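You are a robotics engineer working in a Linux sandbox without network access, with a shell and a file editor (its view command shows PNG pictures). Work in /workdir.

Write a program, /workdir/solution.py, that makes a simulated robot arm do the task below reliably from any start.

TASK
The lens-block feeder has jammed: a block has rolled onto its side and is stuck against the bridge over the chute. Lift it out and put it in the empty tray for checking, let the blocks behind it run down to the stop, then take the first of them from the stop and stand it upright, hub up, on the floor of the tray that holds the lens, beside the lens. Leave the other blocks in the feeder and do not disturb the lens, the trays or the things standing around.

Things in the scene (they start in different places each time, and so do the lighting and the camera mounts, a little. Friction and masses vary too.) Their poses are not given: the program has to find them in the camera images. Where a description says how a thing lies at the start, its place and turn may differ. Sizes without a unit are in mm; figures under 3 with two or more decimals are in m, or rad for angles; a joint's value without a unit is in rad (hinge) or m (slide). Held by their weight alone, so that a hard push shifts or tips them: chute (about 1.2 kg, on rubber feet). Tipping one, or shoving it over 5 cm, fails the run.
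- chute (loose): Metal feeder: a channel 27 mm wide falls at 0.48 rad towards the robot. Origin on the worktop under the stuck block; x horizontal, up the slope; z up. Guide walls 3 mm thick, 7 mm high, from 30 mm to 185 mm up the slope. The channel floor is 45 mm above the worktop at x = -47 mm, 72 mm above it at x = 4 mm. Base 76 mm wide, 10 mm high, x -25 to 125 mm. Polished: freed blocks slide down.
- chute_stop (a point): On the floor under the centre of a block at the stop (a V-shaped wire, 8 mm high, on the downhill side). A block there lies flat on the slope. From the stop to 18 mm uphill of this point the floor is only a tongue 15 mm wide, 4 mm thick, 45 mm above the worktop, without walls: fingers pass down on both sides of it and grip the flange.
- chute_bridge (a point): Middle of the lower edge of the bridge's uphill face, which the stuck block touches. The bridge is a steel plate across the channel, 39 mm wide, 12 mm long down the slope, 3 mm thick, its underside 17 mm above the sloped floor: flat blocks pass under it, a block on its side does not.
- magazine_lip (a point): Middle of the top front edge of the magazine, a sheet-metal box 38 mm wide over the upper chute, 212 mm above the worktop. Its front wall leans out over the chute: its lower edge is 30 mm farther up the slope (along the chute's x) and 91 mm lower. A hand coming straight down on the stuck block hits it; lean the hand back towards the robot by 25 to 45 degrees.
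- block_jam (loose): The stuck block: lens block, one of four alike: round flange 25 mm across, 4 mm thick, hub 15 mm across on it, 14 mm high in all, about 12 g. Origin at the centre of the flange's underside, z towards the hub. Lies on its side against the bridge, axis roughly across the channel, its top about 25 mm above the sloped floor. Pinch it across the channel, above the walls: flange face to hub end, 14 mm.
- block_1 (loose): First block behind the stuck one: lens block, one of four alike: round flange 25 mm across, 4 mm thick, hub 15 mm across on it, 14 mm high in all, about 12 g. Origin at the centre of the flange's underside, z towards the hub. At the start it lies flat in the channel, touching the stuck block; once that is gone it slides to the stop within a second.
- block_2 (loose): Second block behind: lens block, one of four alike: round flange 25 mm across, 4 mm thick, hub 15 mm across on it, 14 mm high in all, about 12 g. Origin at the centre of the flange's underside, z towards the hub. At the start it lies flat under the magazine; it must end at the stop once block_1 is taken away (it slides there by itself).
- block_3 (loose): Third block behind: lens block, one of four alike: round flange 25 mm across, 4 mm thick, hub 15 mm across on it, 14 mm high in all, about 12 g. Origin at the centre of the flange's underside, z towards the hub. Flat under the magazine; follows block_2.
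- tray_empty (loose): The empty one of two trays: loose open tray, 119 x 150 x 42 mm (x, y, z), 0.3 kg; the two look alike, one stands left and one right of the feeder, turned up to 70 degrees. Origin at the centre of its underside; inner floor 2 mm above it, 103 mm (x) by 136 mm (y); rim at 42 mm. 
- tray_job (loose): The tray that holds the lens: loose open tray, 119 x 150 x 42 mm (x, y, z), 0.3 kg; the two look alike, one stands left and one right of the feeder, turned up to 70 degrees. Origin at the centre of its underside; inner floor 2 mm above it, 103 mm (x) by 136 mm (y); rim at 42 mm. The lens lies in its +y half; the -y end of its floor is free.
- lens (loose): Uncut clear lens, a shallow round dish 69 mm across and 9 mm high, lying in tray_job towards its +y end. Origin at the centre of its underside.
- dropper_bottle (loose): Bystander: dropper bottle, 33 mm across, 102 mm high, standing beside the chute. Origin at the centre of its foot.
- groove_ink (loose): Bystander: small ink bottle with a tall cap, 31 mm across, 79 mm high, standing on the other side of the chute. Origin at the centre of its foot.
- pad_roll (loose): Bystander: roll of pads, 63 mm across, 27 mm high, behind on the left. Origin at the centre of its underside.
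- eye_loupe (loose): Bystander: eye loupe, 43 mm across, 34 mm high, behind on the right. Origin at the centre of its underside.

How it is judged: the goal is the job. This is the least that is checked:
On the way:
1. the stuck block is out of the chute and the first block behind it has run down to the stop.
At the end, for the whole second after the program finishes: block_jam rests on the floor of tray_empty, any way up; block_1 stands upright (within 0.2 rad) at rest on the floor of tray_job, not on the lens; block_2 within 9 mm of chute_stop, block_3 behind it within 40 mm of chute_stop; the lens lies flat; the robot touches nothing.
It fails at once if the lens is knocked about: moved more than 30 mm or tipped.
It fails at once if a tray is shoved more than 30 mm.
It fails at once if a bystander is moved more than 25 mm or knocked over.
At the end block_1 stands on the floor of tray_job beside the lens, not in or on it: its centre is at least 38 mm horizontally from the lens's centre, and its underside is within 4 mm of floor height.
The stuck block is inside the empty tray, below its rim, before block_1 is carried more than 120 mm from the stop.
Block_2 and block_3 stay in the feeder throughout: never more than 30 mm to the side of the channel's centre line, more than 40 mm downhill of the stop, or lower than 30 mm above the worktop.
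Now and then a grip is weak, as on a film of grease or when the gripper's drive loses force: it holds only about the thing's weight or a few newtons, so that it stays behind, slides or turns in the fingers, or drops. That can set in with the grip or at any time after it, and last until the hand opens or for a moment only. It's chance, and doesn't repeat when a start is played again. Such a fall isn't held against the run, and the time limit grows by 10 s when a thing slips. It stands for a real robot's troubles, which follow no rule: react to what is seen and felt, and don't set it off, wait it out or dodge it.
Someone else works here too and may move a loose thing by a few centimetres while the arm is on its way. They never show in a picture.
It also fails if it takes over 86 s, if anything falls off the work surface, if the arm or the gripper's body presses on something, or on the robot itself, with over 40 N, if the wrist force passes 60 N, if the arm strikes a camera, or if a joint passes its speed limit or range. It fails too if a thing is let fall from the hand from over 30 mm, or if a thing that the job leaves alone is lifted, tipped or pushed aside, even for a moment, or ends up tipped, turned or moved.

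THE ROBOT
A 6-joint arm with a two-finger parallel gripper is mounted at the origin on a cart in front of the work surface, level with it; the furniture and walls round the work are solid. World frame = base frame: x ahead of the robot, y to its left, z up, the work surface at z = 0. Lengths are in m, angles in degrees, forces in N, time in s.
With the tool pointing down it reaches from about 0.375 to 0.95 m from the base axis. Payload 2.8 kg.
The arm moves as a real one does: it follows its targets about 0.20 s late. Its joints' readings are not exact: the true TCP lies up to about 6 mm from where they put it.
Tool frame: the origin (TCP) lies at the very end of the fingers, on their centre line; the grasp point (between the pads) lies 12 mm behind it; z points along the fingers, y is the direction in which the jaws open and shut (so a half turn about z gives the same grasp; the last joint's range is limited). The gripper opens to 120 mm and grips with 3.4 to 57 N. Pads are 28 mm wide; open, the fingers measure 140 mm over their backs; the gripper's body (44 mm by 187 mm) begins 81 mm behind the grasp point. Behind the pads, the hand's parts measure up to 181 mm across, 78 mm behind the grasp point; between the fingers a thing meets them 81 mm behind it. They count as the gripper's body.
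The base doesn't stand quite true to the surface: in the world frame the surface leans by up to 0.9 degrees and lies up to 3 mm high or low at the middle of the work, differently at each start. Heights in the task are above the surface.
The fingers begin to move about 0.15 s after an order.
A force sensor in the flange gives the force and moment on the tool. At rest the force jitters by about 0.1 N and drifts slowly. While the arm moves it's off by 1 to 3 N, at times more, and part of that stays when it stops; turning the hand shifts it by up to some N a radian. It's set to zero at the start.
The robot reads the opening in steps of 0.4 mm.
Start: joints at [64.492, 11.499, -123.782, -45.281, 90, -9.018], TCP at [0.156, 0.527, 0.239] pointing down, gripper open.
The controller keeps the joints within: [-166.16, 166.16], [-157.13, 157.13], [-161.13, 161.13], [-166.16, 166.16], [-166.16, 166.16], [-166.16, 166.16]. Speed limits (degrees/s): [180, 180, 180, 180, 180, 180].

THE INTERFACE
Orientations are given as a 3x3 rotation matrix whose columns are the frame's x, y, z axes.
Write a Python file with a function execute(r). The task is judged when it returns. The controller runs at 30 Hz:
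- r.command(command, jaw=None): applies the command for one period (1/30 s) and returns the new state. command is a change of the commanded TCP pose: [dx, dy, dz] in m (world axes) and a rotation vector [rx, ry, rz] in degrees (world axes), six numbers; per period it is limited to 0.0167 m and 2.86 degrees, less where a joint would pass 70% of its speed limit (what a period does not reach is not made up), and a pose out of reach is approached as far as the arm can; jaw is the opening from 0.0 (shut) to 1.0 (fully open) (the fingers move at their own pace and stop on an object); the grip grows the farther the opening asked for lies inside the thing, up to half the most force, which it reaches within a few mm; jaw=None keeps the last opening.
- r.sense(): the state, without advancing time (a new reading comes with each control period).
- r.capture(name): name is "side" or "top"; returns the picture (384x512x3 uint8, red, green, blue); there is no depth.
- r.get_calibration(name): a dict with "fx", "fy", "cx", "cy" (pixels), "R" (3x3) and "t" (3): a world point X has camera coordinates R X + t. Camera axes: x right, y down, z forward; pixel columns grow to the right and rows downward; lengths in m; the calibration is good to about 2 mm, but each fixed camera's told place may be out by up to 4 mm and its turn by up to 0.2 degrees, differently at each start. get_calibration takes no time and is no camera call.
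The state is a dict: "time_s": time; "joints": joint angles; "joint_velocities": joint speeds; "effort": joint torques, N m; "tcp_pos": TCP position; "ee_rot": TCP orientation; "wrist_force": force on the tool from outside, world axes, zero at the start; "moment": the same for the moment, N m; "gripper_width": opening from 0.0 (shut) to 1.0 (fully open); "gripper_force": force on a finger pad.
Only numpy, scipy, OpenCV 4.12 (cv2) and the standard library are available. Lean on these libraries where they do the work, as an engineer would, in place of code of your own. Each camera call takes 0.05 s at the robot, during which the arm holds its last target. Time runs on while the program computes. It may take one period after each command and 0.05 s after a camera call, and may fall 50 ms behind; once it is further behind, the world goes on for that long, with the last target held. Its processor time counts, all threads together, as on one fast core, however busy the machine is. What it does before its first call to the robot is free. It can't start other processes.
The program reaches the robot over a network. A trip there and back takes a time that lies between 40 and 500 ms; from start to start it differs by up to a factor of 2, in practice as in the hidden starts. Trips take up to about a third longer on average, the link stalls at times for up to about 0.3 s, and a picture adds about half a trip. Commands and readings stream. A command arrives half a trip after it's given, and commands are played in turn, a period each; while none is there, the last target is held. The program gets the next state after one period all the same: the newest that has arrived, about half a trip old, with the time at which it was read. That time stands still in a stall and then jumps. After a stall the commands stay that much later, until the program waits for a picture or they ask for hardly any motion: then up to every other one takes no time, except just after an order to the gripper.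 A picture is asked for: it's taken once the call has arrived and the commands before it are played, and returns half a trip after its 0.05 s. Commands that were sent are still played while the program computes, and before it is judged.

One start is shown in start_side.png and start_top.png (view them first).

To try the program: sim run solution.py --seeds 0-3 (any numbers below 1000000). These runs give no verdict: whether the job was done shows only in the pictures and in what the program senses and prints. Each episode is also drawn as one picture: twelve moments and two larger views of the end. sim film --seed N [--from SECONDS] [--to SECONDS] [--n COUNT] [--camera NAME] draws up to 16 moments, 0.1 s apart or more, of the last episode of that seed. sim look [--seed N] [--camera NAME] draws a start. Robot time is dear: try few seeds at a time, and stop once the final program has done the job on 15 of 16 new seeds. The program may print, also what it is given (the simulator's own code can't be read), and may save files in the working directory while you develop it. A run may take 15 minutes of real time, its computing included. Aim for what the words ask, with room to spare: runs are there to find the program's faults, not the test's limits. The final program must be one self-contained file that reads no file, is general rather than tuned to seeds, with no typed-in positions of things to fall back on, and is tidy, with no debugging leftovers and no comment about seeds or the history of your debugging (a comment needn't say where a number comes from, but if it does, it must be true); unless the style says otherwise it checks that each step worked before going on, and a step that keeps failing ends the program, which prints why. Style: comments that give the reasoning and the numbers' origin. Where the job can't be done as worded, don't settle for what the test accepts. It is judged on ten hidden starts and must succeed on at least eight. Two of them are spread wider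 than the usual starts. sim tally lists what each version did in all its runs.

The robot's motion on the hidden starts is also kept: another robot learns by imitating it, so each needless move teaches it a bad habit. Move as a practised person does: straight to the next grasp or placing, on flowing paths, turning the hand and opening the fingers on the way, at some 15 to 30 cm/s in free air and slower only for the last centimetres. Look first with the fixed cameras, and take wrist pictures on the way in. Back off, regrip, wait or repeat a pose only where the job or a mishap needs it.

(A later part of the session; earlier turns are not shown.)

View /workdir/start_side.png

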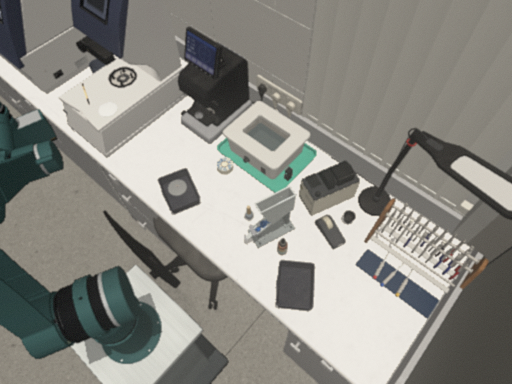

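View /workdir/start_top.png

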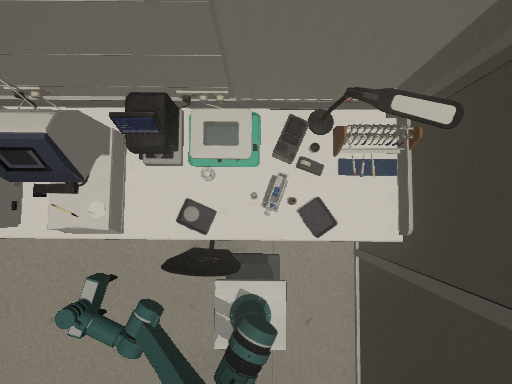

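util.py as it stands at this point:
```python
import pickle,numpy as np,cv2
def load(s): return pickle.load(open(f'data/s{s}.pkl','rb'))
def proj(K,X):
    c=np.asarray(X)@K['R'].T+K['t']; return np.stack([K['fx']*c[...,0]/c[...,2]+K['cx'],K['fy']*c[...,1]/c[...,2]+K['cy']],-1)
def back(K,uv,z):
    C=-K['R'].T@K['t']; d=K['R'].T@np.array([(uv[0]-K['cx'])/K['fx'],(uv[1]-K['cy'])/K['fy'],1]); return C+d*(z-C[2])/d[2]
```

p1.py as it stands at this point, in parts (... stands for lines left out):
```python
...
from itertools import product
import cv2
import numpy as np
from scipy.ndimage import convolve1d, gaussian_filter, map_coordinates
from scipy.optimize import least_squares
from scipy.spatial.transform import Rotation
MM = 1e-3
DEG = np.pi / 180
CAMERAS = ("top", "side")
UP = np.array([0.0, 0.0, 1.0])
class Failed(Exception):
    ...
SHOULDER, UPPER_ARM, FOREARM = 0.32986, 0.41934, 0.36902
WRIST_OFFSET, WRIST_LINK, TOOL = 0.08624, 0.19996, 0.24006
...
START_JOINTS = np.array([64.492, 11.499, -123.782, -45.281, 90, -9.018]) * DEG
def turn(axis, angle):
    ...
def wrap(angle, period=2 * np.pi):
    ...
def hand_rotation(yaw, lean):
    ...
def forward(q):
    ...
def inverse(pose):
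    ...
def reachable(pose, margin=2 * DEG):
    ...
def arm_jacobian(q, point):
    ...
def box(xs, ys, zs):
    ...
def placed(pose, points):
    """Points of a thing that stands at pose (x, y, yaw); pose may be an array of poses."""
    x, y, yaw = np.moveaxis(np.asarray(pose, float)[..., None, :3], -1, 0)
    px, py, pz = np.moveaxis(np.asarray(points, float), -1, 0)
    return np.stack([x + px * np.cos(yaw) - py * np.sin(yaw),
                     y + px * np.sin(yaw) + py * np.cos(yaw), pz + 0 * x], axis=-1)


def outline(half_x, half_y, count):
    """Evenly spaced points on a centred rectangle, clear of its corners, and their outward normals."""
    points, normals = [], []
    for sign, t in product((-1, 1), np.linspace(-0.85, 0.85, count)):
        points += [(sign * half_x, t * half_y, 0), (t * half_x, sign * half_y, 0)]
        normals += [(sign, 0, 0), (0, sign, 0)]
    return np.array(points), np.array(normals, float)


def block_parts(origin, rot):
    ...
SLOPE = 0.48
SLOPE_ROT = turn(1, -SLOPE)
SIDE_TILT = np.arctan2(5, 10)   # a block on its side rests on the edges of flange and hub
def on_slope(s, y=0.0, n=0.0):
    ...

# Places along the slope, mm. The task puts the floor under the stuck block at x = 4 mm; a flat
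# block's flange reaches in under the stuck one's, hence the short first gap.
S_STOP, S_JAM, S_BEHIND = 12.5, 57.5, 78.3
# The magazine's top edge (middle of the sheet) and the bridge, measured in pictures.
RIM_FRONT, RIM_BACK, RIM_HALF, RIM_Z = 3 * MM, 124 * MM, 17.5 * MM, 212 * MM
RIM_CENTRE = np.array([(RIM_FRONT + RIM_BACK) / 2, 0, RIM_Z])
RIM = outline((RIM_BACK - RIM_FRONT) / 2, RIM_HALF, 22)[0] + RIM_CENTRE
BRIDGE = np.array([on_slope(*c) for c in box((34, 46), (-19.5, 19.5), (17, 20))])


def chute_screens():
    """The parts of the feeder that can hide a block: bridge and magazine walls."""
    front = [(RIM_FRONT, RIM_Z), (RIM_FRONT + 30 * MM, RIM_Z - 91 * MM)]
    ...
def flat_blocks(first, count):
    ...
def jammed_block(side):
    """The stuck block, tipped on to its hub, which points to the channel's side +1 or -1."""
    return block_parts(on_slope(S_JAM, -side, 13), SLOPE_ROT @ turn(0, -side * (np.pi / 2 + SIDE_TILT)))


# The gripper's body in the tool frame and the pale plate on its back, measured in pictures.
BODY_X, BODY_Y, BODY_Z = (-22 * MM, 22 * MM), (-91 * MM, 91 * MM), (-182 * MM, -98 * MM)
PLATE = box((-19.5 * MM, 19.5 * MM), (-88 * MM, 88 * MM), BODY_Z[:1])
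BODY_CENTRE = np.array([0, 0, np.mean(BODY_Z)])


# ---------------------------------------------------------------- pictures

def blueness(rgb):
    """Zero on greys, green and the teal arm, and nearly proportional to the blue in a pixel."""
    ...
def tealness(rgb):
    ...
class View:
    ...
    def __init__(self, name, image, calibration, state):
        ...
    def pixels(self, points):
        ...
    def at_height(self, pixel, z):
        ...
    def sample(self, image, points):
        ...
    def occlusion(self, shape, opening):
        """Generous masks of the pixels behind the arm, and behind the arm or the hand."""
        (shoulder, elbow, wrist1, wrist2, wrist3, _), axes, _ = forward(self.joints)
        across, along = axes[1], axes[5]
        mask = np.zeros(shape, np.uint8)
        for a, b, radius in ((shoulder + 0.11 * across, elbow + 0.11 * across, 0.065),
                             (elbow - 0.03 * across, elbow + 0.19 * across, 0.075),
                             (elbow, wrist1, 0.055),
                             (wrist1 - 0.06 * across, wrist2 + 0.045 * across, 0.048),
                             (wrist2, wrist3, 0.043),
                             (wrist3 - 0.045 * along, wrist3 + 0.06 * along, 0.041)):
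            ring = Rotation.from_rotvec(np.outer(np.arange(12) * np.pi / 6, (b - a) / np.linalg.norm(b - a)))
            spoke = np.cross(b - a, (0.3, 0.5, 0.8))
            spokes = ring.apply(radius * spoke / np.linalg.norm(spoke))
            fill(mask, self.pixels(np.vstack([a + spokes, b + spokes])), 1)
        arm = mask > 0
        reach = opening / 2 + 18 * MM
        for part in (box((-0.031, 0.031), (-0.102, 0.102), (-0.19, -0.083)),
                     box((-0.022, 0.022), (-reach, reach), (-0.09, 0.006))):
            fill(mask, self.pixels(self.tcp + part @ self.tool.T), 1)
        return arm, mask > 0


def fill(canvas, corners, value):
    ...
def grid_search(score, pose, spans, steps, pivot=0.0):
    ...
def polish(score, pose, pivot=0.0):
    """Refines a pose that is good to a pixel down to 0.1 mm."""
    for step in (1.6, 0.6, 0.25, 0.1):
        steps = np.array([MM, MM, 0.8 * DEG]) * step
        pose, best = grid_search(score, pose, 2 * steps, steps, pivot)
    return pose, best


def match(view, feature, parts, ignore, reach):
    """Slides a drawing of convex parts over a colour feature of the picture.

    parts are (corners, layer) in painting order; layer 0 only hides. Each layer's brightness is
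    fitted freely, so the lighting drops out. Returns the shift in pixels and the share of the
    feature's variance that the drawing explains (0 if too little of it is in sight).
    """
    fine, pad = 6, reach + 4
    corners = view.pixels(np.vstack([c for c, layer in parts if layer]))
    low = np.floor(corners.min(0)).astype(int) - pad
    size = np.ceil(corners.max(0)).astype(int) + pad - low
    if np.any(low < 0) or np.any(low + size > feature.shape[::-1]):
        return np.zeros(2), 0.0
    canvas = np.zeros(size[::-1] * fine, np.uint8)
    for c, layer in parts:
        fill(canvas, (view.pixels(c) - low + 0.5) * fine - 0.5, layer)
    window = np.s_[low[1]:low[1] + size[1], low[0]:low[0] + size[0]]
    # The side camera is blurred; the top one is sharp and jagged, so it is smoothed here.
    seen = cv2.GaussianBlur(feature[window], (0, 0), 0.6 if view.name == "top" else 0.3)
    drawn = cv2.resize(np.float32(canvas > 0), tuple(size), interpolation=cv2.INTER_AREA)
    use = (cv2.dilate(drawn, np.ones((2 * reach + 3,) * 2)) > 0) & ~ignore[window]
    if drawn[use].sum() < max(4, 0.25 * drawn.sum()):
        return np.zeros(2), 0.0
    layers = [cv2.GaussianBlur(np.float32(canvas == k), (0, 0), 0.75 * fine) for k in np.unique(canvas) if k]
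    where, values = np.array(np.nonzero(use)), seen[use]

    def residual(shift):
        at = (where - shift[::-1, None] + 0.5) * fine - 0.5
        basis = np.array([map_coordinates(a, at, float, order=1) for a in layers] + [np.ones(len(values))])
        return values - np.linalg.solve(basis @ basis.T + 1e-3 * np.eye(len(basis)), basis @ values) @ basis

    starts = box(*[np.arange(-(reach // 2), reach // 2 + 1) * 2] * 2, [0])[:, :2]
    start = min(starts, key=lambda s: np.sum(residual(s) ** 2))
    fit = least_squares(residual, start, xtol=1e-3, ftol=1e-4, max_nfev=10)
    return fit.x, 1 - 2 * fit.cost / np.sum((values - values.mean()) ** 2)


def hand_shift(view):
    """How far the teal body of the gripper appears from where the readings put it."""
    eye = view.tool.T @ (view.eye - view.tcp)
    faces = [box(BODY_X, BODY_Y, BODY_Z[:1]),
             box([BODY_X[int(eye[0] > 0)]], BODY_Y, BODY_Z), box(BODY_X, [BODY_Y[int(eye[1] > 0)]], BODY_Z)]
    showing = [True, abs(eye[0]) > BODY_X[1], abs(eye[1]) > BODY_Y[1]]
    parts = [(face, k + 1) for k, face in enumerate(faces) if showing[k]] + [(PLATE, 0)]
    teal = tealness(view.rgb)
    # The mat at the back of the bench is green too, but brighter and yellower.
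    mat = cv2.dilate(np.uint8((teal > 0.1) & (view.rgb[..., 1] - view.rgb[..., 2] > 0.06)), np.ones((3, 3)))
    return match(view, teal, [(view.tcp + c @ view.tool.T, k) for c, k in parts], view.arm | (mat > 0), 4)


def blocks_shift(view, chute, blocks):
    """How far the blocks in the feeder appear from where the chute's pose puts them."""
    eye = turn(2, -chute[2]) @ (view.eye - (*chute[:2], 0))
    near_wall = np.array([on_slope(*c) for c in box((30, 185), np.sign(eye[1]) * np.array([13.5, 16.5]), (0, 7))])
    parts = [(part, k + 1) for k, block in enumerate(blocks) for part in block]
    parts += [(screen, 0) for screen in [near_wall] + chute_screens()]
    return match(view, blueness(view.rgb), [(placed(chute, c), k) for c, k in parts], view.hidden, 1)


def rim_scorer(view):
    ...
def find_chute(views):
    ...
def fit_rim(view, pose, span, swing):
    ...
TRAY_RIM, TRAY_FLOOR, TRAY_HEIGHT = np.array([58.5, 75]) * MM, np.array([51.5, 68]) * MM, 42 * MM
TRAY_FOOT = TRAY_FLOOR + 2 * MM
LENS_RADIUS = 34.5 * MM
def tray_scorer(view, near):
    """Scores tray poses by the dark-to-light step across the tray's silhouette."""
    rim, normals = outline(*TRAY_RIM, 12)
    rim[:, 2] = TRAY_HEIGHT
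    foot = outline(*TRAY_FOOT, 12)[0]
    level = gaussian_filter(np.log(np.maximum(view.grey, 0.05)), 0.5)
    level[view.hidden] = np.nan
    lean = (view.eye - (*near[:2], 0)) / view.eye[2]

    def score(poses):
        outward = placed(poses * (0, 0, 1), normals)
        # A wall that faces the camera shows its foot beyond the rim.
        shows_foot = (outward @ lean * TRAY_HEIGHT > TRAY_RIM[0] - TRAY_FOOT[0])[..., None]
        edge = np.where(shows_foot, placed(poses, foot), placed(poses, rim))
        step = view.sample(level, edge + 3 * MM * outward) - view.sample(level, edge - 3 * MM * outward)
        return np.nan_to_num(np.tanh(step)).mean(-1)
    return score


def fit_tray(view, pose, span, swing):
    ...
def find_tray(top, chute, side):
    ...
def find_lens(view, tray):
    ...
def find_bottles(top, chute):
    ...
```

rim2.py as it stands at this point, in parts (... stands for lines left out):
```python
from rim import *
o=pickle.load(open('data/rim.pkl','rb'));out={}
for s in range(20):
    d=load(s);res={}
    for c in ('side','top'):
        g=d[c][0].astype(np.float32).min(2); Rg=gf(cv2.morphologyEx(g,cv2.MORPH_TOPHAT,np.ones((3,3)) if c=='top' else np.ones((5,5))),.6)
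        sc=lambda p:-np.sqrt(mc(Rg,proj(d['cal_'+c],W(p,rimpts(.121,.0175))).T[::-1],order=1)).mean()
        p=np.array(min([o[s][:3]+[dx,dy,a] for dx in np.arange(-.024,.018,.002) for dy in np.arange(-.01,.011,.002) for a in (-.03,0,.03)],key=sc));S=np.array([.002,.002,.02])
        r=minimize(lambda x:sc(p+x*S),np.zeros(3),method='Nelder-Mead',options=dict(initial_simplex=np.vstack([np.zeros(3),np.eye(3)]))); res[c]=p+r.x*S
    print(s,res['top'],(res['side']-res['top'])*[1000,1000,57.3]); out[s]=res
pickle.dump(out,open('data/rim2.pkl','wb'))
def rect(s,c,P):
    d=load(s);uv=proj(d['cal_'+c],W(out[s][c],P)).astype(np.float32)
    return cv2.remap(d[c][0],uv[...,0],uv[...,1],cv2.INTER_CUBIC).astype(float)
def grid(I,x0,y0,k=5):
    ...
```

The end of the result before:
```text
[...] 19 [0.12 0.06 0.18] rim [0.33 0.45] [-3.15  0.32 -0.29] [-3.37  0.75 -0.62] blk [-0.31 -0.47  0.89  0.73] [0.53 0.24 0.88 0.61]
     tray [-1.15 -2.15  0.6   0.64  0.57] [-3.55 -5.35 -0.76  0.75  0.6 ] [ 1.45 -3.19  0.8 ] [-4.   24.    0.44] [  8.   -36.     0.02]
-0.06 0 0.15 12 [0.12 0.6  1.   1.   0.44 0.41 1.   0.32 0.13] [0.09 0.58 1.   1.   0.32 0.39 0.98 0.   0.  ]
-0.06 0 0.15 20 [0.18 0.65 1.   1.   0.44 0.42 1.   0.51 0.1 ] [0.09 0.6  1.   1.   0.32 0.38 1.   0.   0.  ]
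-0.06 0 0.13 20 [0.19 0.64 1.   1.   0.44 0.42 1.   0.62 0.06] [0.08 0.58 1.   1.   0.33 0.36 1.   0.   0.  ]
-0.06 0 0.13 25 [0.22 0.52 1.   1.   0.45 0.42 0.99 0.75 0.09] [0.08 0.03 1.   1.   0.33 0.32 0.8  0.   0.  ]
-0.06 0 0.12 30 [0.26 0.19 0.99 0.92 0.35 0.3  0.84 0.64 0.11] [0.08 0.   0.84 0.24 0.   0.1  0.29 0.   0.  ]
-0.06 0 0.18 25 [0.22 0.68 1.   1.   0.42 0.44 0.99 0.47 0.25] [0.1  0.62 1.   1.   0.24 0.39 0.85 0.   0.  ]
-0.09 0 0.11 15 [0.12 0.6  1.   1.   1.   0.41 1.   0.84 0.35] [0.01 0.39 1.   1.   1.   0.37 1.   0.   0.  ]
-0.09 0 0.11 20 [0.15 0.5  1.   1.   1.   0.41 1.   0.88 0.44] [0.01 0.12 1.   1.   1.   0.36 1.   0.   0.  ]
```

```bash
cd /workdir; python3 - <<'E'
s=open('p1.py').read()
s=s.replace('''def outline(half_x, half_y, count):''','def outline(half_x, half_y, spacing):')
s=s.replace('''    for sign, t in product((-1, 1), np.linspace(-0.85, 0.85, count)):
        points += [(sign * half_x, t * half_y, 0), (t * half_x, sign * half_y, 0)]
        normals += [(sign, 0, 0), (0, sign, 0)]
''','''    for sign in (-1, 1):
        for t in np.linspace(-0.9, 0.9, round(2 * half_y / spacing)):
            points.append((sign * half_x, t * half_y, 0))
            normals.append((sign, 0, 0))
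        for t in np.linspace(-0.9, 0.9, round(2 * half_x / spacing)):
            points.append((t * half_x, sign * half_y, 0))
            normals.append((0, sign, 0))
''')
s=s.replace("RIM_HALF, 22)","RIM_HALF, 4 * MM)").replace("outline(*TRAY_RIM, 12)","outline(*TRAY_RIM, 8 * MM)").replace("foot = outline(*TRAY_FOOT, 12)[0]","foot = rim * np.r_[TRAY_FOOT / TRAY_RIM, 0]")
open('p1.py','w').write(s)
E
cat > t3.py <<'E'
from p1 import *
from util import load
np.set_printoptions(precision=1,suppress=True,linewidth=220)
A=[]
for s in range(20):
    d=load(s)
    V={c:View(c,d[c][0],d['cal_'+c],d['s0']) for c in CAMERAS}
    ch=find_chute(V)
    F={c:fit_rim(V[c],ch,.012,3*DEG)[0] for c in CAMERAS}
    P={}
    for c in CAMERAS:
        p=F[c].copy()
        if c=='side':
            p[2]=F['top'][2];p[:2]+=(placed(F[c],[RIM_CENTRE])-placed(p,[RIM_CENTRE]))[0,:2]
        sh,q=blocks_shift(V[c],p,[jammed_block(-1)]+flat_blocks(S_BEHIND,3))
        X=placed(p,[on_slope(80,0,8)])[0];P[c]=V[c].at_height(V[c].pixels(X)+sh,X[2]);P[c+'d']=(P[c]-X)@turn(2,p[2])
    tr=[find_tray(V['top'],ch,sd) for sd in (1,-1)]
    ts=[fit_tray(V['side'],p,.012,0)[0] for p in tr]
    w=(ch[1]-tr[1][1])/(tr[0][1]-tr[1][1]);T=w*(ts[0]-tr[0])+(1-w)*(ts[1]-tr[1])
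    a=np.r_[(F['side']-F['top'])[2]*57,P['topd'][:2]*1e3,P['sided'][:2]*1e3,(P['side']-P['top']-T)[:2]*1e3,((placed(F['side'],[RIM_CENTRE])-placed(F['top'],[RIM_CENTRE]))[0]-T)[:2]*1e3];A.append(a);print(s,a)
print(np.mean(A,0),np.std(A,0))
E
python3 t3.py
```

```text
0 [-1.1 -1.5  0.8 -2.8 -0.3  1.9  5.1  3.1  6.5]
1 [ 0.5 -0.3 -0.  -0.3 -2.9  3.4 -2.2  3.6  0.6]
2 [ 0.3 -0.3  2.  -0.5  0.6 -0.8  1.1 -0.8  2.4]
3 [ 0.8  1.8 -0.3 -0.2 -2.   0.8  2.6  2.4  4.6]
4 [-0.5 -0.9 -0.4 -2.  -2.   0.8  1.1  2.1  2.5]
5 [ 0.4 -0.4  0.9 -2.6 -1.2  0.3  0.3  3.1  1.3]
6 [ 0.1 -1.2 -0.5 -2.  -1.9  0.5 -0.9  1.8  0.1]
7 [ 0.   0.1  1.4 -2.  -1.4  0.4  1.8  3.1  4. ]
8 [ 0.7 -1.6 -1.2 -2.1 -2.   1.1  1.3  1.5  2.2]
9 [ 0.9 -2.4  0.  -2.7 -1.   1.6  0.5  1.7  1.5]
10 [ 0.3 -2.6  2.3 -5.3 -0.2  0.9 -2.1  2.9  1. ]
11 [ 0.2 -0.5 -0.8 -0.9 -3.   0.1 -1.2  1.2  0.7]
12 [-0.3  0.6  0.1 -1.1 -2.6  1.7  0.1  3.1  3. ]
13 [ 0.5 -0.5  1.  -3.1 -2.5  0.8 -1.2  4.2  1.4]
14 [ 0.3 -1.1 -0.  -1.7 -1.7 -1.2  0.9 -0.4  2.5]
15 [-0.1 -0.3  1.3 -2.  -1.2  0.8 -2.2  3.5 -0.8]
16 [-0.5 -1.7 -0.8 -2.  -1.9  1.4  2.2  1.4  3.4]
17 [-0.4 -0.5  0.5 -1.5 -1.5  2.7  3.3  4.1  5. ]
18 [ 0.4  1.5  0.6 -0.1 -1.8  2.4  4.5  4.5  6.6]
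19 [ 1.1  2.2  1.3 -0.2 -2.6  2.  -2.6  4.2  1.4]
[ 0.2 -0.5  0.4 -1.8 -1.6  1.1  0.6  2.5  2.5] [0.5 1.2 0.9 1.2 0.9 1.1 2.2 1.4 2. ]
```

```bash
cd /workdir; cat > p2.py <<'E'

# ---------------------------------------------------------------- from pictures to arm coordinates

class Survey:
    """Linear least squares over the small errors between the pictures and the arm.

    Unknowns: shift and turn of each camera (0-11), the joints' reading errors (12-17), height and
    lean of the worktop (18-20), then a correction (dx, dy) for each thing. The spreads follow
    from the bounds the task gives.
    """
    SPREADS = ([2.8 * MM] * 3 + [0.1 * DEG] * 3) * 2 + [0.2 * DEG] * 6 + [1.8 * MM] + [0.4 * DEG] * 2
    ROOM = 80

    def __init__(self, middle):
        self.middle = np.r_[middle[:2], 0]
        self.used = len(self.SPREADS)
        spreads = np.r_[self.SPREADS, np.full(self.ROOM - self.used, 0.05)]
        self.normal, self.right = np.diag(spreads**-2.0), np.zeros(self.ROOM)

    def new_thing(self):
        self.used += 2
        return self.used - 2

    def of_thing(self, slot, point):
        """How a point that stands on the worktop moves with the unknowns."""
        moves = np.zeros((3, self.ROOM))
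        moves[:, 18] = UP
        moves[:, 19:21] = np.cross(np.eye(3)[:2], point - self.middle).T
        if slot is not None:
            moves[:2, slot:slot + 2] = np.eye(2)
        return moves

    def of_hand(self, joints, point):
        moves = np.zeros((3, self.ROOM))
        moves[:, 12:18] = arm_jacobian(joints, point)
        return moves

    def in_picture(self, view, point, moves):
        """How the point's pixel moves with the unknowns."""
        first = 6 * CAMERAS.index(view.name)
        moves = moves.copy()
        moves[:, first:first + 6] = np.c_[np.eye(3), np.cross(np.eye(3), point - view.eye).T]
        return (view.pixels(point + MM * np.eye(3)) - view.pixels(point)).T / MM @ moves

    def add(self, view, point, moves, shift, spread):
        """Records that the point appeared shift pixels from its nominal place."""
        rows = self.in_picture(view, point, moves) / spread
        self.normal += rows.T @ rows
        self.right += rows.T @ shift / spread

    def errors(self):
        return np.linalg.solve(self.normal, self.right)

    def for_arm(self, slot, pose):
        """The pose to command so that the fingertips truly reach a nominal pose at a thing."""
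        point = pose[:3]
        moves = self.of_thing(slot, point) - self.of_hand(inverse(pose), point)
        return np.r_[point + moves @ self.errors(), pose[3:]]


class Thing:
    """The feeder or a tray: its nominal pose (the top camera's) and its slot in the survey."""

    def __init__(self, survey, pose):
        self.pose, self.slot = pose, survey.new_thing()


# ---------------------------------------------------------------- moving

PERIOD = 1 / 30
FREE_SPEED, NEAR_SPEED, LAST_SPEED = 0.27, 0.09, 0.03
TURN_SPEED, JOINT_SPEED = 65 * DEG, 85 * DEG    # the controller cuts commands at 86 and 126 deg/s


class Bumped(Exception):
    """The hand met something it should not have."""


class Slipped(Exception):
    """The block is no longer between the fingers."""


def within_reach(pose):
    """The pose itself, or the nearest one farther from the base that the joints allow."""
    pose = pose.copy()
    for _ in range(60):
        if reachable(pose, 1.5 * DEG):
            return pose
        pose[:2] *= 1 + 2 * MM / np.hypot(*pose[:2])
    raise Failed("a pose is out of reach")


def most_lean(pose_at, wanted):
    """pose_at(lean) for the largest lean up to the wanted one that the joints allow."""
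    for lean in np.arange(wanted, -15 * DEG, -0.5 * DEG):
        if reachable(pose_at(lean), 3 * DEG):
            return pose_at(lean)
    return within_reach(pose_at(0.0))


def plan(start, legs, rounding):
    """One pose per period along legs of (pose, speed), the corners rounded over `rounding` seconds."""
    poses, times = [start], [0.0]
    for goal, speed in legs:
        count = 2 + int(np.linalg.norm(goal - start) / 0.03)
        for pose in np.linspace(start, goal, count)[1:]:
            pose = within_reach(pose)
            step = pose - poses[-1]
            times.append(times[-1] + max(np.linalg.norm(step[:3]) / speed, np.linalg.norm(step[3:]) / TURN_SPEED,
                                         np.abs(inverse(pose) - inverse(poses[-1])).max() / JOINT_SPEED, 1e-6))
            poses.append(pose)
        start = goal
    half = round(rounding / PERIOD / 2)
    ticks = np.arange(-half, times[-1] / PERIOD + half + 1) * PERIOD
    path = np.array([np.interp(ticks, times, column) for column in np.transpose(poses)]).T
    window = np.hanning(2 * half + 3)[1:-1]
    return convolve1d(path, window / window.sum(), axis=0, mode="nearest")


class Arm:
    def __init__(self, robot):
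        self.robot = robot
        self.state = robot.sense()
        points, _, rot = forward(START_JOINTS)
        self.pose = np.r_[points[-1], np.arctan2(rot[1, 0], rot[0, 0]), 0]
        self.jaw = 120 * MM
        self.least_width = None     # set while a block is held

    @property
    def width(self):
        return self.state["gripper_width"] * 120 * MM

    def send(self, pose):
        swing = Rotation.from_matrix(hand_rotation(*pose[3:]) @ hand_rotation(*self.pose[3:]).T)
        self.state = self.robot.command(np.r_[pose[:3] - self.pose[:3], swing.as_rotvec(degrees=True)],
                                        float(np.clip(self.jaw / (120 * MM), 0, 1)))
        self.pose = pose

    def hold(self, seconds):
        for _ in range(round(seconds / PERIOD)):
            self.send(self.pose)

    def move(self, legs, rounding=0.5, limit=7.0, settle=None):
        """Follows the legs, then waits until the hand is within `settle` of the goal, if given.

        Raises Bumped if the force changes by more than `limit`, Slipped if the block is lost.
        """
        path = plan(self.pose, legs, rounding)
        forces = [self.state["wrist_force"]] * 3
        for k in range(len(path) + (0 if settle is None else round(1.3 / PERIOD))):
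            self.send(path[min(k, len(path) - 1)])
            forces.append(self.state["wrist_force"])
            # The sensor drifts as the hand moves and turns, so compare with the last second or so.
            push = np.mean(forces[-2:], axis=0) - np.median(forces[-45:-2], axis=0)
            if np.linalg.norm(push) > limit:
                self.recoil(push)
                raise Bumped
            if self.least_width is not None and self.width < self.least_width:
                self.least_width = None
                self.brake(path[k:])
                raise Slipped
            if k >= len(path) and np.linalg.norm(self.state["tcp_pos"] - self.pose[:3]) < settle:
                break

    def brake(self, path):
        """Slows to a stop along the rest of a path."""
        for progress in np.cumsum(np.linspace(1, 0, 10)[1:-1]) if len(path) > 1 else ():
            self.send(np.array([np.interp(progress, np.arange(len(path)), column) for column in path.T]))

    def recoil(self, push):
        """The target runs ahead of the hand: bring it back to just short of the contact at once."""
        rot = np.array(self.state["ee_rot"])
        yaw = self.pose[3] + wrap(np.arctan2(rot[0, 1], -rot[1, 1]) - self.pose[3])
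        lean = np.arcsin(np.clip(rot[2, 0], -1, 1))
        goal = np.r_[self.state["tcp_pos"] + 2 * MM * push / np.linalg.norm(push), yaw, lean]
        gap = goal - self.pose
        count = 2 + int(max(np.linalg.norm(gap[:3]) / (8 * MM), np.linalg.norm(gap[3:]) / (2 * DEG)))
        for pose in np.linspace(self.pose, goal, count)[1:]:
            self.send(pose)
        self.hold(0.4)

    def set_jaw(self, opening, seconds):
        """Eases the fingers to an opening, so that they do not flick a 12 g block, and waits for them."""
        for self.jaw in np.linspace(min(self.jaw, self.width) if opening < self.jaw else self.width,
                                    opening, round(seconds / PERIOD) + 1)[1:]:
            self.send(self.pose)
        ordered = self.state["time_s"]
        widths = []
        while len(widths) < 45 and (self.state["time_s"] < ordered + 0.3 or np.ptp(widths[-4:]) > 0.5 * MM):
            self.send(self.pose)
            widths.append(self.width)

    def look(self, names=CAMERAS):
        views = {}
        for name in names:
            image = self.robot.capture(name)
            self.state = self.robot.sense()
            views[name] = View(name, image, self.robot.get_calibration(name), self.state)
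        return views

E
cat > p3.py <<'E'

# ---------------------------------------------------------------- the job

class Job:
    def __init__(self, robot):
        self.arm = Arm(robot)
        views = self.arm.look()
        top = views["top"]
        pose, _ = fit_rim(top, find_chute(views), 12 * MM, 3 * DEG)
        self.survey = Survey(pose)
        self.chute = self.measure_chute(views, pose, [jammed_block(-1)] + flat_blocks(S_BEHIND, 3))
        trays = [self.measure_tray(views, find_tray(top, pose, side)) for side in (1, -1)]
        lenses = [find_lens(top, tray.pose) for tray in trays]
        job = int(lenses[1][1] > lenses[0][1])
        self.tray_job, self.tray_empty, self.lens = trays[job], trays[1 - job], lenses[job][0]
        self.bottles = find_bottles(top, pose)

    def measure_chute(self, views, pose, blocks):
        chute = Thing(self.survey, pose)
        middle = placed(pose, [np.mean([part.mean(0) for block in blocks for part in block], axis=0)])[0]
        rim = placed(pose, [RIM_CENTRE])[0]
        self.survey.add(views["top"], rim, self.survey.of_thing(chute.slot, rim), np.zeros(2), 0.25)
        for view in views.values():
            seen, score = (pose, 1) if view.name == "top" else fit_rim(view, pose, 15 * MM, 0)
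            offset = placed(seen, [RIM_CENTRE])[0] - rim
            shift, quality = blocks_shift(view, pose + offset, blocks)
            if score > 0.15 and quality > 0.7:
                shift += view.pixels(middle + offset) - view.pixels(middle)
                self.survey.add(view, middle, self.survey.of_thing(chute.slot, middle), shift, 0.2)
        return chute

    def measure_tray(self, views, pose):
        tray = Thing(self.survey, pose)
        middle = np.r_[pose[:2], 0.8 * TRAY_HEIGHT]
        for view in views.values():
            seen, score = (pose, 1) if view.name == "top" else fit_tray(view, pose, 16 * MM, 0)
            if score > 0.2:
                shift = view.pixels(np.r_[seen[:2], middle[2]]) - view.pixels(middle)
                self.survey.add(view, middle, self.survey.of_thing(tray.slot, middle), shift, 0.3)
        return tray

    def measure_hand(self, views):
        for view in views.values():
            shift, quality = hand_shift(view)
            print('hand', view.name, shift.round(2), round(quality, 2))
            if quality > 0.7:
                middle = view.tcp + view.tool @ BODY_CENTRE
                self.survey.add(view, middle, self.survey.of_hand(view.joints, middle), shift, 0.2)

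    def at_chute(self, point, lean):
        pose = np.r_[placed(self.chute.pose, [point])[0], self.chute.pose[2], lean]
        return self.survey.for_arm(self.chute.slot, pose)

    def before_chute(self):
        return most_lean(lambda lean: self.at_chute((-0.06, 0, 0.15), lean), 20 * DEG)

    def jam_grasp(self, lean, depth=16.0, y=-3.0, s0=52.0):
        tilt = lean - SLOPE
        s = s0 + 14 * np.cos(tilt)
        return self.at_chute(on_slope(s, y, depth + (s - S_JAM) * np.tan(tilt)), lean)

E
cat > rec.py <<'E'

import pickle as _pk, os as _os
np.set_printoptions(precision=3,suppress=True,linewidth=200)
class Rec:
    def __init__(s,r): s.r=r;s.log=[];s.pics=[];s.cmd=[]
    def sense(s): return s.r.sense()
    def get_calibration(s,n): return s.r.get_calibration(n)
    def command(s,c,j=None):
        st=s.r.command(c,j);s.log.append(st);s.cmd.append((c,j));return st
    def capture(s,n):
        im=s.r.capture(n);s.pics.append((n,im,s.r.sense()));return im
    def save(s,**k):
        name='data/r_%s.pkl'%_os.urandom(5).hex()
        _pk.dump(dict(log=s.log,cmd=s.cmd,pics=s.pics,cal={c:s.r.get_calibration(c) for c in CAMERAS},**k),open(name,'wb'));print('SAVED',name)
E
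cat > x1.py <<'E'
def execute(r):
    r=Rec(r);out={}
    try:
        j=Job(r);a=j.arm;a.jaw=33*MM
        a.move([(j.before_chute(),FREE_SPEED)],settle=3*MM)
        j.measure_hand(a.look())
        e=j.survey.errors();print('err',e[:3]*1e3,e[6:9]*1e3,e[12:18]/DEG,e[18]*1e3,e[19:21]/DEG)
        g=most_lean(lambda l:j.jam_grasp(l,16,-4,53),38*DEG);L=g[4];print('lean',L/DEG,g,a.state['time_s'])
        N=turn(2,g[3])@SLOPE_ROT
        a.move([(j.jam_grasp(L,41,-4,56),.2),(j.jam_grasp(L,24,-4,53),NEAR_SPEED),(g,LAST_SPEED)],settle=.7*MM)
        print('arrived',(a.state['tcp_pos']-g[:3])@N*1e3,a.state['time_s'])
        def touch(d,mx):
            p0=a.pose.copy();F=[]
            for i in range(int(mx/.005*30)):
                a.send(a.pose+np.r_[d*.005/30,0,0]);F.append(a.state['wrist_force'])
                if i>14 and np.linalg.norm(F[-1]-np.median(F[-14:-4],0))>1.8: break
            else: print('no touch')
            p=a.state['tcp_pos'];f=F[-1]-np.median(F[-14:-4],0);a.recoil(-d);return (p-g[:3])@N*1e3,f@N
        p,f=touch(-N[:,2],.018);t=L-SLOPE
        out['n']=16+(53-S_JAM)*np.tan(t)+p[2]-7 if t>0 else np.nan
        print('wall: corner n minus 7 =',out['n'],p,f)
        a.move([(j.jam_grasp(L,15+out['n'],-4,53),LAST_SPEED)],settle=.7*MM)
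        p,f=touch(-N[:,0],.014);nc=15+(53-S_JAM)*np.tan(t)
        out['s']=53+p[0]-(20-nc)*np.tan(t)-46
        print('bridge: s err',out['s'],p,f)
        a.move([(j.jam_grasp(L,15.5+out['n'],-3,52+out['s']),LAST_SPEED)],settle=.7*MM)
        a.set_jaw(0,.5);print('width',a.width*1e3,a.state['gripper_force'],a.state['wrist_force']@N)
        up=a.pose+np.r_[N@[.008,0,.03],0,0]
        a.move([(up,.05),(j.before_chute(),.15)],settle=3*MM,limit=12);print('width',a.width*1e3,a.state['gripper_force'])
        a.look()
    finally: r.save(out=out)
E
cat > go.sh <<'E'
#!/bin/bash
# go.sh program seeds tag
sim run $1 --seeds $2 > o.txt; python3 - $3 <<'P'
import re,os,sys
t=open('o.txt').read()
for blk in re.split(r'(?m)^(?=seed \d+: )',t):
    m=re.match(r'seed (\d+):',blk);n=re.search(r'SAVED (\S+)',blk)
    if m and n: os.rename(n.group(1),f'data/{sys.argv[1]}_{m.group(1)}.pkl')
print(re.sub(r' *SAVED.*\n','',t).replace(" (forces smoothed over 0.04 s; joint_speed as a share of its limit)",""))
P
E
chmod +x go.sh; cat p1.py p2.py p3.py rec.py x1.py > dev.py; ./go.sh dev.py 2-4 x1
```

```text
seed 2: stopped at 10.38 s: the program stopped with an error, or used up its computing time (10.38 s, 0.36 s of it while the program computed)
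  peaks: {'wrist_N': 8.24, 'joint_speed': 0.46}
  printed:
    Traceback (most recent call last):
      File "/workdir/dev.py", line 726, in execute
        a.move([(j.jam_grasp(L,15+out['n'],-4,53),LAST_SPEED)],settle=.7*MM)
        ~~~~~~^^^^^^^^^^^^^^^^^^^^^^^^^^^^^^^^^^^^^^^^^^^^^^^^^^^^^^^^^^^^^^
      File "/workdir/dev.py", line 586, in move
        raise Bumped
    program.Bumped
    hand top [-0.62 -1.47] 0.88
    hand side [-0.2  -6.07] 0.43
    err [ 2.878  0.682 -0.747] [1.792 2.431 2.246] [ 0.098 -0.012  0.149 -0.016  0.034 -0.   ] 0.6615405592276538 [0.511 0.123]
    lean 35.5 [0.482 0.03  0.091 0.15  0.62 ] 4.1
    arrived [ 0.177 -0.531  0.273] 6.1333
    wall: corner n minus 7 = -3.242484476878426 [  0.077   0.009 -11.61 ] [-0.766 -0.485  2.1  ]
seed 3: stopped at 11.23 s: the program stopped with an error, or used up its computing time (11.23 s, 0.38 s of it while the program computed)
  peaks: {'wrist_N': 11.66, 'joint_speed': 0.47}
  printed:
    Traceback (most recent call last):
      File "/workdir/dev.py", line 726, in execute
        a.move([(j.jam_grasp(L,15+out['n'],-4,53),LAST_SPEED)],settle=.7*MM)
        ~~~~~~^^^^^^^^^^^^^^^^^^^^^^^^^^^^^^^^^^^^^^^^^^^^^^^^^^^^^^^^^^^^^^
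      File "/workdir/dev.py", line 586, in move
        raise Bumped
    program.Bumped
    hand top [ 0.66 -0.66] 0.9
    hand side [ 1.31 -1.34] 0.52
    err [ 0.797 -1.235 -1.229] [ 0.791 -2.025  0.848] [-0.108 -0.009  0.097 -0.011 -0.023 -0.   ] -0.13982628481623077 [ 0.355 -0.325]
    lean 38.0 [ 0.485 -0.011  0.091  0.225  0.663] 4.375
    arrived [ 0.162 -0.448  0.455] 6.3417
    wall: corner n minus 7 = -5.996920940802065 [  0.087  -0.007 -14.163] [-0.44  -0.165  2.429]
seed 4: stopped at 10.49 s: the program stopped with an error, or used up its computing time (10.49 s, 0.49 s of it while the program computed)
  peaks: {'wrist_N': 8.67, 'joint_speed': 0.45}
  printed:
    Traceback (most recent call last):
      File "/workdir/dev.py", line 726, in execute
        a.move([(j.jam_grasp(L,15+out['n'],-4,53),LAST_SPEED)],settle=.7*MM)
        ~~~~~~^^^^^^^^^^^^^^^^^^^^^^^^^^^^^^^^^^^^^^^^^^^^^^^^^^^^^^^^^^^^^^
      File "/workdir/dev.py", line 586, in move
        raise Bumped
    program.Bumped
    hand top [-0.71  0.36] 0.85
    hand side [ 0.75 -0.01] 0.38
    err [-0.702  1.365 -1.158] [ 0.488 -0.5    1.409] [ 0.03   0.002 -0.018  0.002  0.007  0.   ] 0.10532110933732237 [-0.132  0.053]
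    lean 37.0 [ 0.492 -0.049  0.092 -0.115  0.646] 4.7
    arrived [ 0.192 -0.605  0.194] 6.9333
    wall: corner n minus 7 = 0.5695886845935734 [ 0.109  0.05  -7.678] [-0.789 -1.055  2.372]
seed 2 drawn, picture: /workdir/pics/film_25_2.png
seed 3 drawn, picture: /workdir/pics/film_25_3.png
seed 4 drawn, picture: /workdir/pics/film_25_4.png
3 run
```

```bash
cd /workdir; cat > t4.py <<'E'
from p1 import *
import pickle,sys
rows=[]
for s in sys.argv[1:]:
    d=pickle.load(open(f'data/{s}.pkl','rb'));row=[]
    for n,im,st in d['pics'][2:4]:
        v=View(n,im,d['cal'][n],st);sh,q=hand_shift(v);print(s,n,sh,q)
        p=v.pixels(v.tcp+v.tool@BODY_CENTRE).astype(int)-40;w=np.s_[p[1]:p[1]+80,p[0]:p[0]+80]
        for I in (np.uint8(255*(im[w][...,::-1]/255.)**.7),cv2.cvtColor(np.uint8(np.clip(60+tealness(v.rgb)[w]*1000,0,255)),cv2.COLOR_GRAY2BGR)):
            I=I.copy();I[...,0][v.arm[w]]=150
            I=cv2.resize(I,None,fx=6,fy=6,interpolation=cv2.INTER_NEAREST)
            for c in np.vstack([box(BODY_X,BODY_Y,BODY_Z),box((-.014,.014),(-.0165,.0165),[0])]): cv2.circle(I,tuple(((v.pixels(v.tcp+v.tool@c)+sh*(q>.7)-p+.5)*6).astype(int)),2,(0,0,255),-1)
            row.append(I)
    rows.append(cv2.hconcat(row))
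cv2.imwrite('pics/z.png',cv2.vconcat(rows))
E
python3 t4.py x1_2 x1_3 x1_4
```

View /workdir/pics/z.png

```text
x1_2 top [-0.61805489 -1.47174618] 0.8782208468097177
x1_2 side [-0.20347539 -6.07178839] 0.42857208939574976
x1_3 top [ 0.6630354  -0.66352203] 0.9042015688931997
x1_3 side [ 1.31056894 -1.33669894] 0.5175090023896697
x1_4 top [-0.7081486   0.35765593] 0.8500819100715509
x1_4 side [ 0.75478297 -0.00735435] 0.37702515419587057
```

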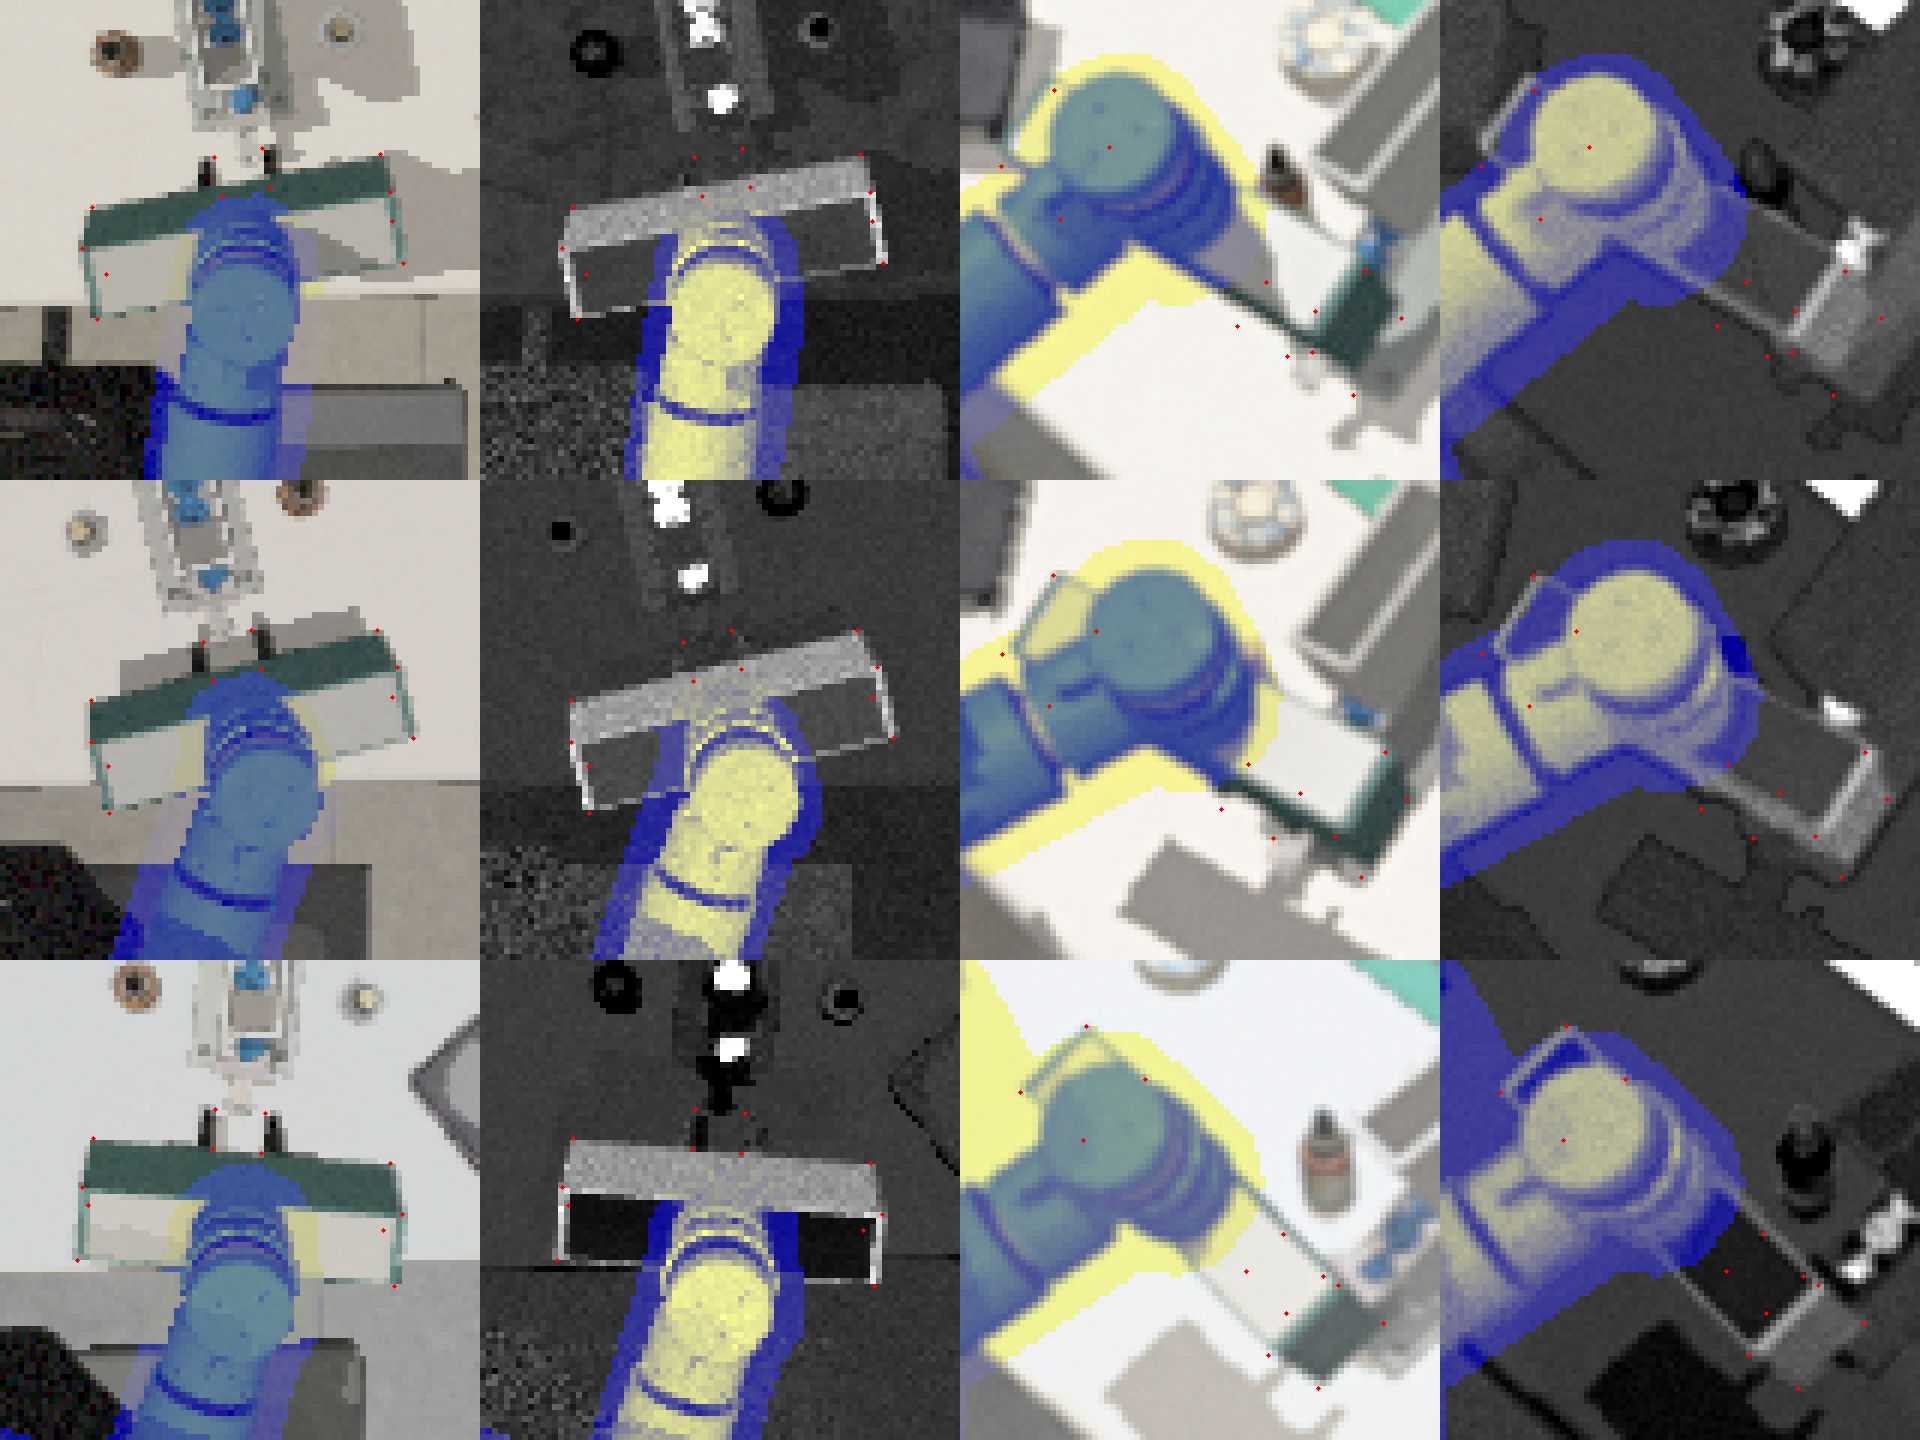

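```bash
cd /workdir; python3 - <<'E'
s=open('p1.py').read()
s=s.replace("[(PLATE, 0)]","[(PLATE, 4)]")
s=s.replace('''    # The mat at the back of the bench is green too, but brighter and yellower.
    mat = cv2.dilate(np.uint8((teal > 0.1) & (view.rgb[..., 1] - view.rgb[..., 2] > 0.06)), np.ones((3, 3)))
    return match(view, teal, [(view.tcp + c @ view.tool.T, k) for c, k in parts], view.arm | (mat > 0), 4)''','''    # Strongly coloured things behind the hand (blocks, mat, bottle) are left out.
    coloured = (np.abs(cv2.blur(blueness(view.rgb), (2, 2))) > 0.045) | (teal < -0.08)
    ignore = view.arm | (cv2.dilate(np.uint8(coloured), np.ones((3, 3))) > 0)
    return match(view, teal, [(view.tcp + c @ view.tool.T, k) for c, k in parts], ignore, 4)''')
s=s.replace("(wrist3 - 0.045 * along, wrist3 + 0.06 * along, 0.041)","(wrist3 - 0.04 * along, wrist3 + 0.058 * along, 0.038)")
open('p1.py','w').write(s)
E
cat > t5.py <<'E'
import p1
from p1 import *
import pickle,sys,glob
from scipy.optimize import minimize
np.set_printoptions(precision=2,suppress=True,linewidth=220)
V=[]
for f in sorted(glob.glob('data/x1_*.pkl')):
    d=pickle.load(open(f,'rb'))
    V+=[View(n,im,d['cal'][n],st) for n,im,st in d['pics'][2:4]]
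def setp(p):
    p=p*MM;p1.BODY_X=(-p[0],p[0]);p1.BODY_Y=(-p[1],p[1]);p1.BODY_Z=(-p[2],-p[3]);p1.PLATE=box((-p[4],p[4]),(-p[5],p[5]),[-p[2]-p[6]])
def f(p): setp(p);return -np.mean([hand_shift(v)[1] for v in V])
p=np.array([22,91,182,98,19.5,88,0.]);print(f(p),[hand_shift(v) for v in V])
r=minimize(f,p,method='Nelder-Mead',options=dict(initial_simplex=p+np.vstack([np.zeros(7),np.diag([1,1,3,3,1,1,1])]),maxfev=160));print(r.x,f(r.x));[print(hand_shift(v)) for v in V]
E
OMP_NUM_THREADS=1 python3 t5.py
```

```text
-0.7199982871109482 [(array([-0.62, -1.49]), np.float64(0.8980822770443352)), (array([-0.56, -2.49]), np.float64(0.7272163353890604)), (array([ 0.64, -0.69]), np.float64(0.9349897213331672)), (array([ 1.06, -1.4 ]), np.float64(0.7977292789111401)), (array([-0.68,  0.43]), np.float64(0.9619721099879859)), (array([0., 0.]), 0.0)]
[ 20.48  91.78 181.09  99.45  19.55  88.56   0.76] -0.7632767118052155
(array([-0.68, -1.53]), np.float64(0.953291269258352))
(array([-0.31, -2.66]), np.float64(0.7996390368921775))
(array([ 0.65, -0.81]), np.float64(0.9651268550045929))
(array([ 1.43, -0.94]), np.float64(0.8796564247361208))
(array([-0.67,  0.23]), np.float64(0.9819466849400496))
(array([0., 0.]), 0.0)
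```

```bash
cd /workdir; python3 - <<'E'
s=open('p1.py').read()
s=s.replace("def match(view, feature, parts, ignore, reach):","def match(view, feature, parts, ignore, reach, backdrop=None):")
s=s.replace("fitted freely, so the lighting drops out. Returns","fitted freely, so the lighting drops out. backdrop is the feature without the thing. Returns")
s=s.replace('''    seen = cv2.GaussianBlur(feature[window], (0, 0), 0.6 if view.name == "top" else 0.3)
''','''    seen, behind = (cv2.GaussianBlur(image[window], (0, 0), 0.6 if view.name == "top" else 0.3)
                    for image in (feature, 0 * feature if backdrop is None else backdrop))
''')
s=s.replace('''        basis = np.array([map_coordinates(a, at, float, order=1) for a in layers] + [np.ones(len(values))])
''','''        cover = [map_coordinates(a, at, float, order=1) for a in layers]
        basis = np.array(cover + [np.ones(len(values)), (1 - sum(cover)) * behind[use]])
''')
a=s.index('def hand_shift');b=s.index('def blocks_shift')
s=s[:a]+'''def hand_shift(view, empty):
    """How far the teal gripper and wrist appear from where the readings put them.

    empty is the same camera's view without the hand.
    """
    eye = view.tool.T @ (view.eye - view.tcp)
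    faces = [box(BODY_X, BODY_Y, BODY_Z[:1]),
             box([BODY_X[int(eye[0] > 0)]], BODY_Y, BODY_Z), box(BODY_X, [BODY_Y[int(eye[1] > 0)]], BODY_Z)]
    showing = [True, abs(eye[0]) > BODY_X[1], abs(eye[1]) > BODY_Y[1]]
    drawing = [face for face, shows in zip(faces, showing) if shows] + [PLATE]
    # The round wrist is shaded unevenly, so its near side is drawn in strips; then its cap.
    angles = np.arctan2(eye[1], eye[0]) + np.arange(-8, 24) * np.pi / 16
    ring = WRIST_RADIUS * np.c_[np.cos(angles), np.sin(angles), 0 * angles]
    drawing += [np.vstack([ring[k:k + 5] + BODY_Z[0] * UP, ring[k:k + 5] + WRIST_END * UP]) for k in (0, 4, 8, 12)]
    drawing.append(ring + WRIST_END * UP)
    backdrop = tealness(empty.rgb)
    coloured = cv2.dilate(np.uint8(np.abs(cv2.blur(backdrop, (2, 2))) > 0.07), np.ones((3, 3))) > 0
    parts = [(view.tcp + corners @ view.tool.T, k + 1) for k, corners in enumerate(drawing)]
    return match(view, tealness(view.rgb), parts, view.arm | coloured, 4, backdrop)


'''+s[b:]
s=s.replace("BODY_CENTRE = np.array([0, 0, np.mean(BODY_Z)])","WRIST_RADIUS, WRIST_END = 28 * MM, -270 * MM\nBODY_CENTRE = np.array([0, 0, BODY_Z[0]])")
s=s.replace('''                             (wrist2, wrist3, 0.043),
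                             (wrist3 - 0.04 * along, wrist3 + 0.058 * along, 0.038)):''','''                             (wrist2, wrist3 - 0.012 * axes[4], 0.041)):''')
s=s.replace("across, along = axes[1], axes[5]","across = axes[1]")
s=s.replace("                     box((-0.022, 0.022), (-reach","                     box((-0.037, 0.037), (-0.037, 0.037), (-0.28, -0.18)),\n                     box((-0.022, 0.022), (-reach")
open('p1.py','w').write(s)
s=open('p3.py').read()
s=s.replace("hand_shift(view)","hand_shift(view, self.first[view.name])").replace("        views = self.arm.look()\n","        views = self.first = self.arm.look()\n",1)
open('p3.py','w').write(s)
s=open('x1.py').read()
s=s.replace("a.recoil(-d);return","a.recoil(-d*1);a.move([(a.pose-np.r_[d*.002,0,0],.03)],limit=30,settle=1*MM);return")
open('x1.py','w').write(s)
E
cat > t5.py <<'E'
import p1
from p1 import *
import pickle,sys,glob
from scipy.optimize import minimize
np.set_printoptions(precision=2,suppress=True,linewidth=220)
V=[]
for f in sorted(glob.glob('data/x1_*.pkl')):
    d=pickle.load(open(f,'rb'));W=[View(n,im,d['cal'][n],st) for n,im,st in d['pics'][:4]]
    V+=[(W[2],W[0]),(W[3],W[1])]
def setp(p):
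    p=p*MM;p1.BODY_X=(-p[0],p[0]);p1.BODY_Y=(-p[1],p[1]);p1.BODY_Z=(-p[2],-p[3]);p1.PLATE=box((-p[4],p[4]),(-p[5],p[5]),[-p[2]]);p1.WRIST_RADIUS=p[6];p1.WRIST_END=-p[7]
def f(p): setp(p);return -np.mean([hand_shift(*v)[1] for v in V])
p=np.array([21,91.5,182,99,19.5,88.5,28,270.]);print(f(p));[print(hand_shift(*v)) for v in V]
r=minimize(f,p,method='Nelder-Mead',options=dict(initial_simplex=p+np.vstack([np.zeros(8),np.diag([1,1,3,3,1,1,1,4])]),maxfev=160));print(r.x,f(r.x));[print(hand_shift(*v)) for v in V]
E
OMP_NUM_THREADS=1 python3 t5.py
```

```text
-0.9221491377205226
(array([-0.7, -1.4]), np.float64(0.9448710565118631))
(array([-1.15, -3.23]), np.float64(0.9151020974916898))
(array([ 0.72, -0.66]), np.float64(0.9520327731324266))
(array([ 0.49, -1.67]), np.float64(0.9206374694764023))
(array([-0.63,  0.42]), np.float64(0.9341816112874142))
(array([ 0.2 , -0.55]), np.float64(0.8660698184233404))
[ 21.07  92.29 178.42  96.74  19.75  88.48  27.47 276.65] -0.9467800439160085
(array([-0.68, -1.13]), np.float64(0.9605592252250343))
(array([-0.87, -2.8 ]), np.float64(0.9495613212076519))
(array([ 0.78, -0.42]), np.float64(0.9651603739171275))
(array([ 1.03, -1.06]), np.float64(0.9403970740589362))
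(array([-0.63,  0.78]), np.float64(0.9406722810192727))
(array([ 0.21, -0.51]), np.float64(0.9243299880680272))
```

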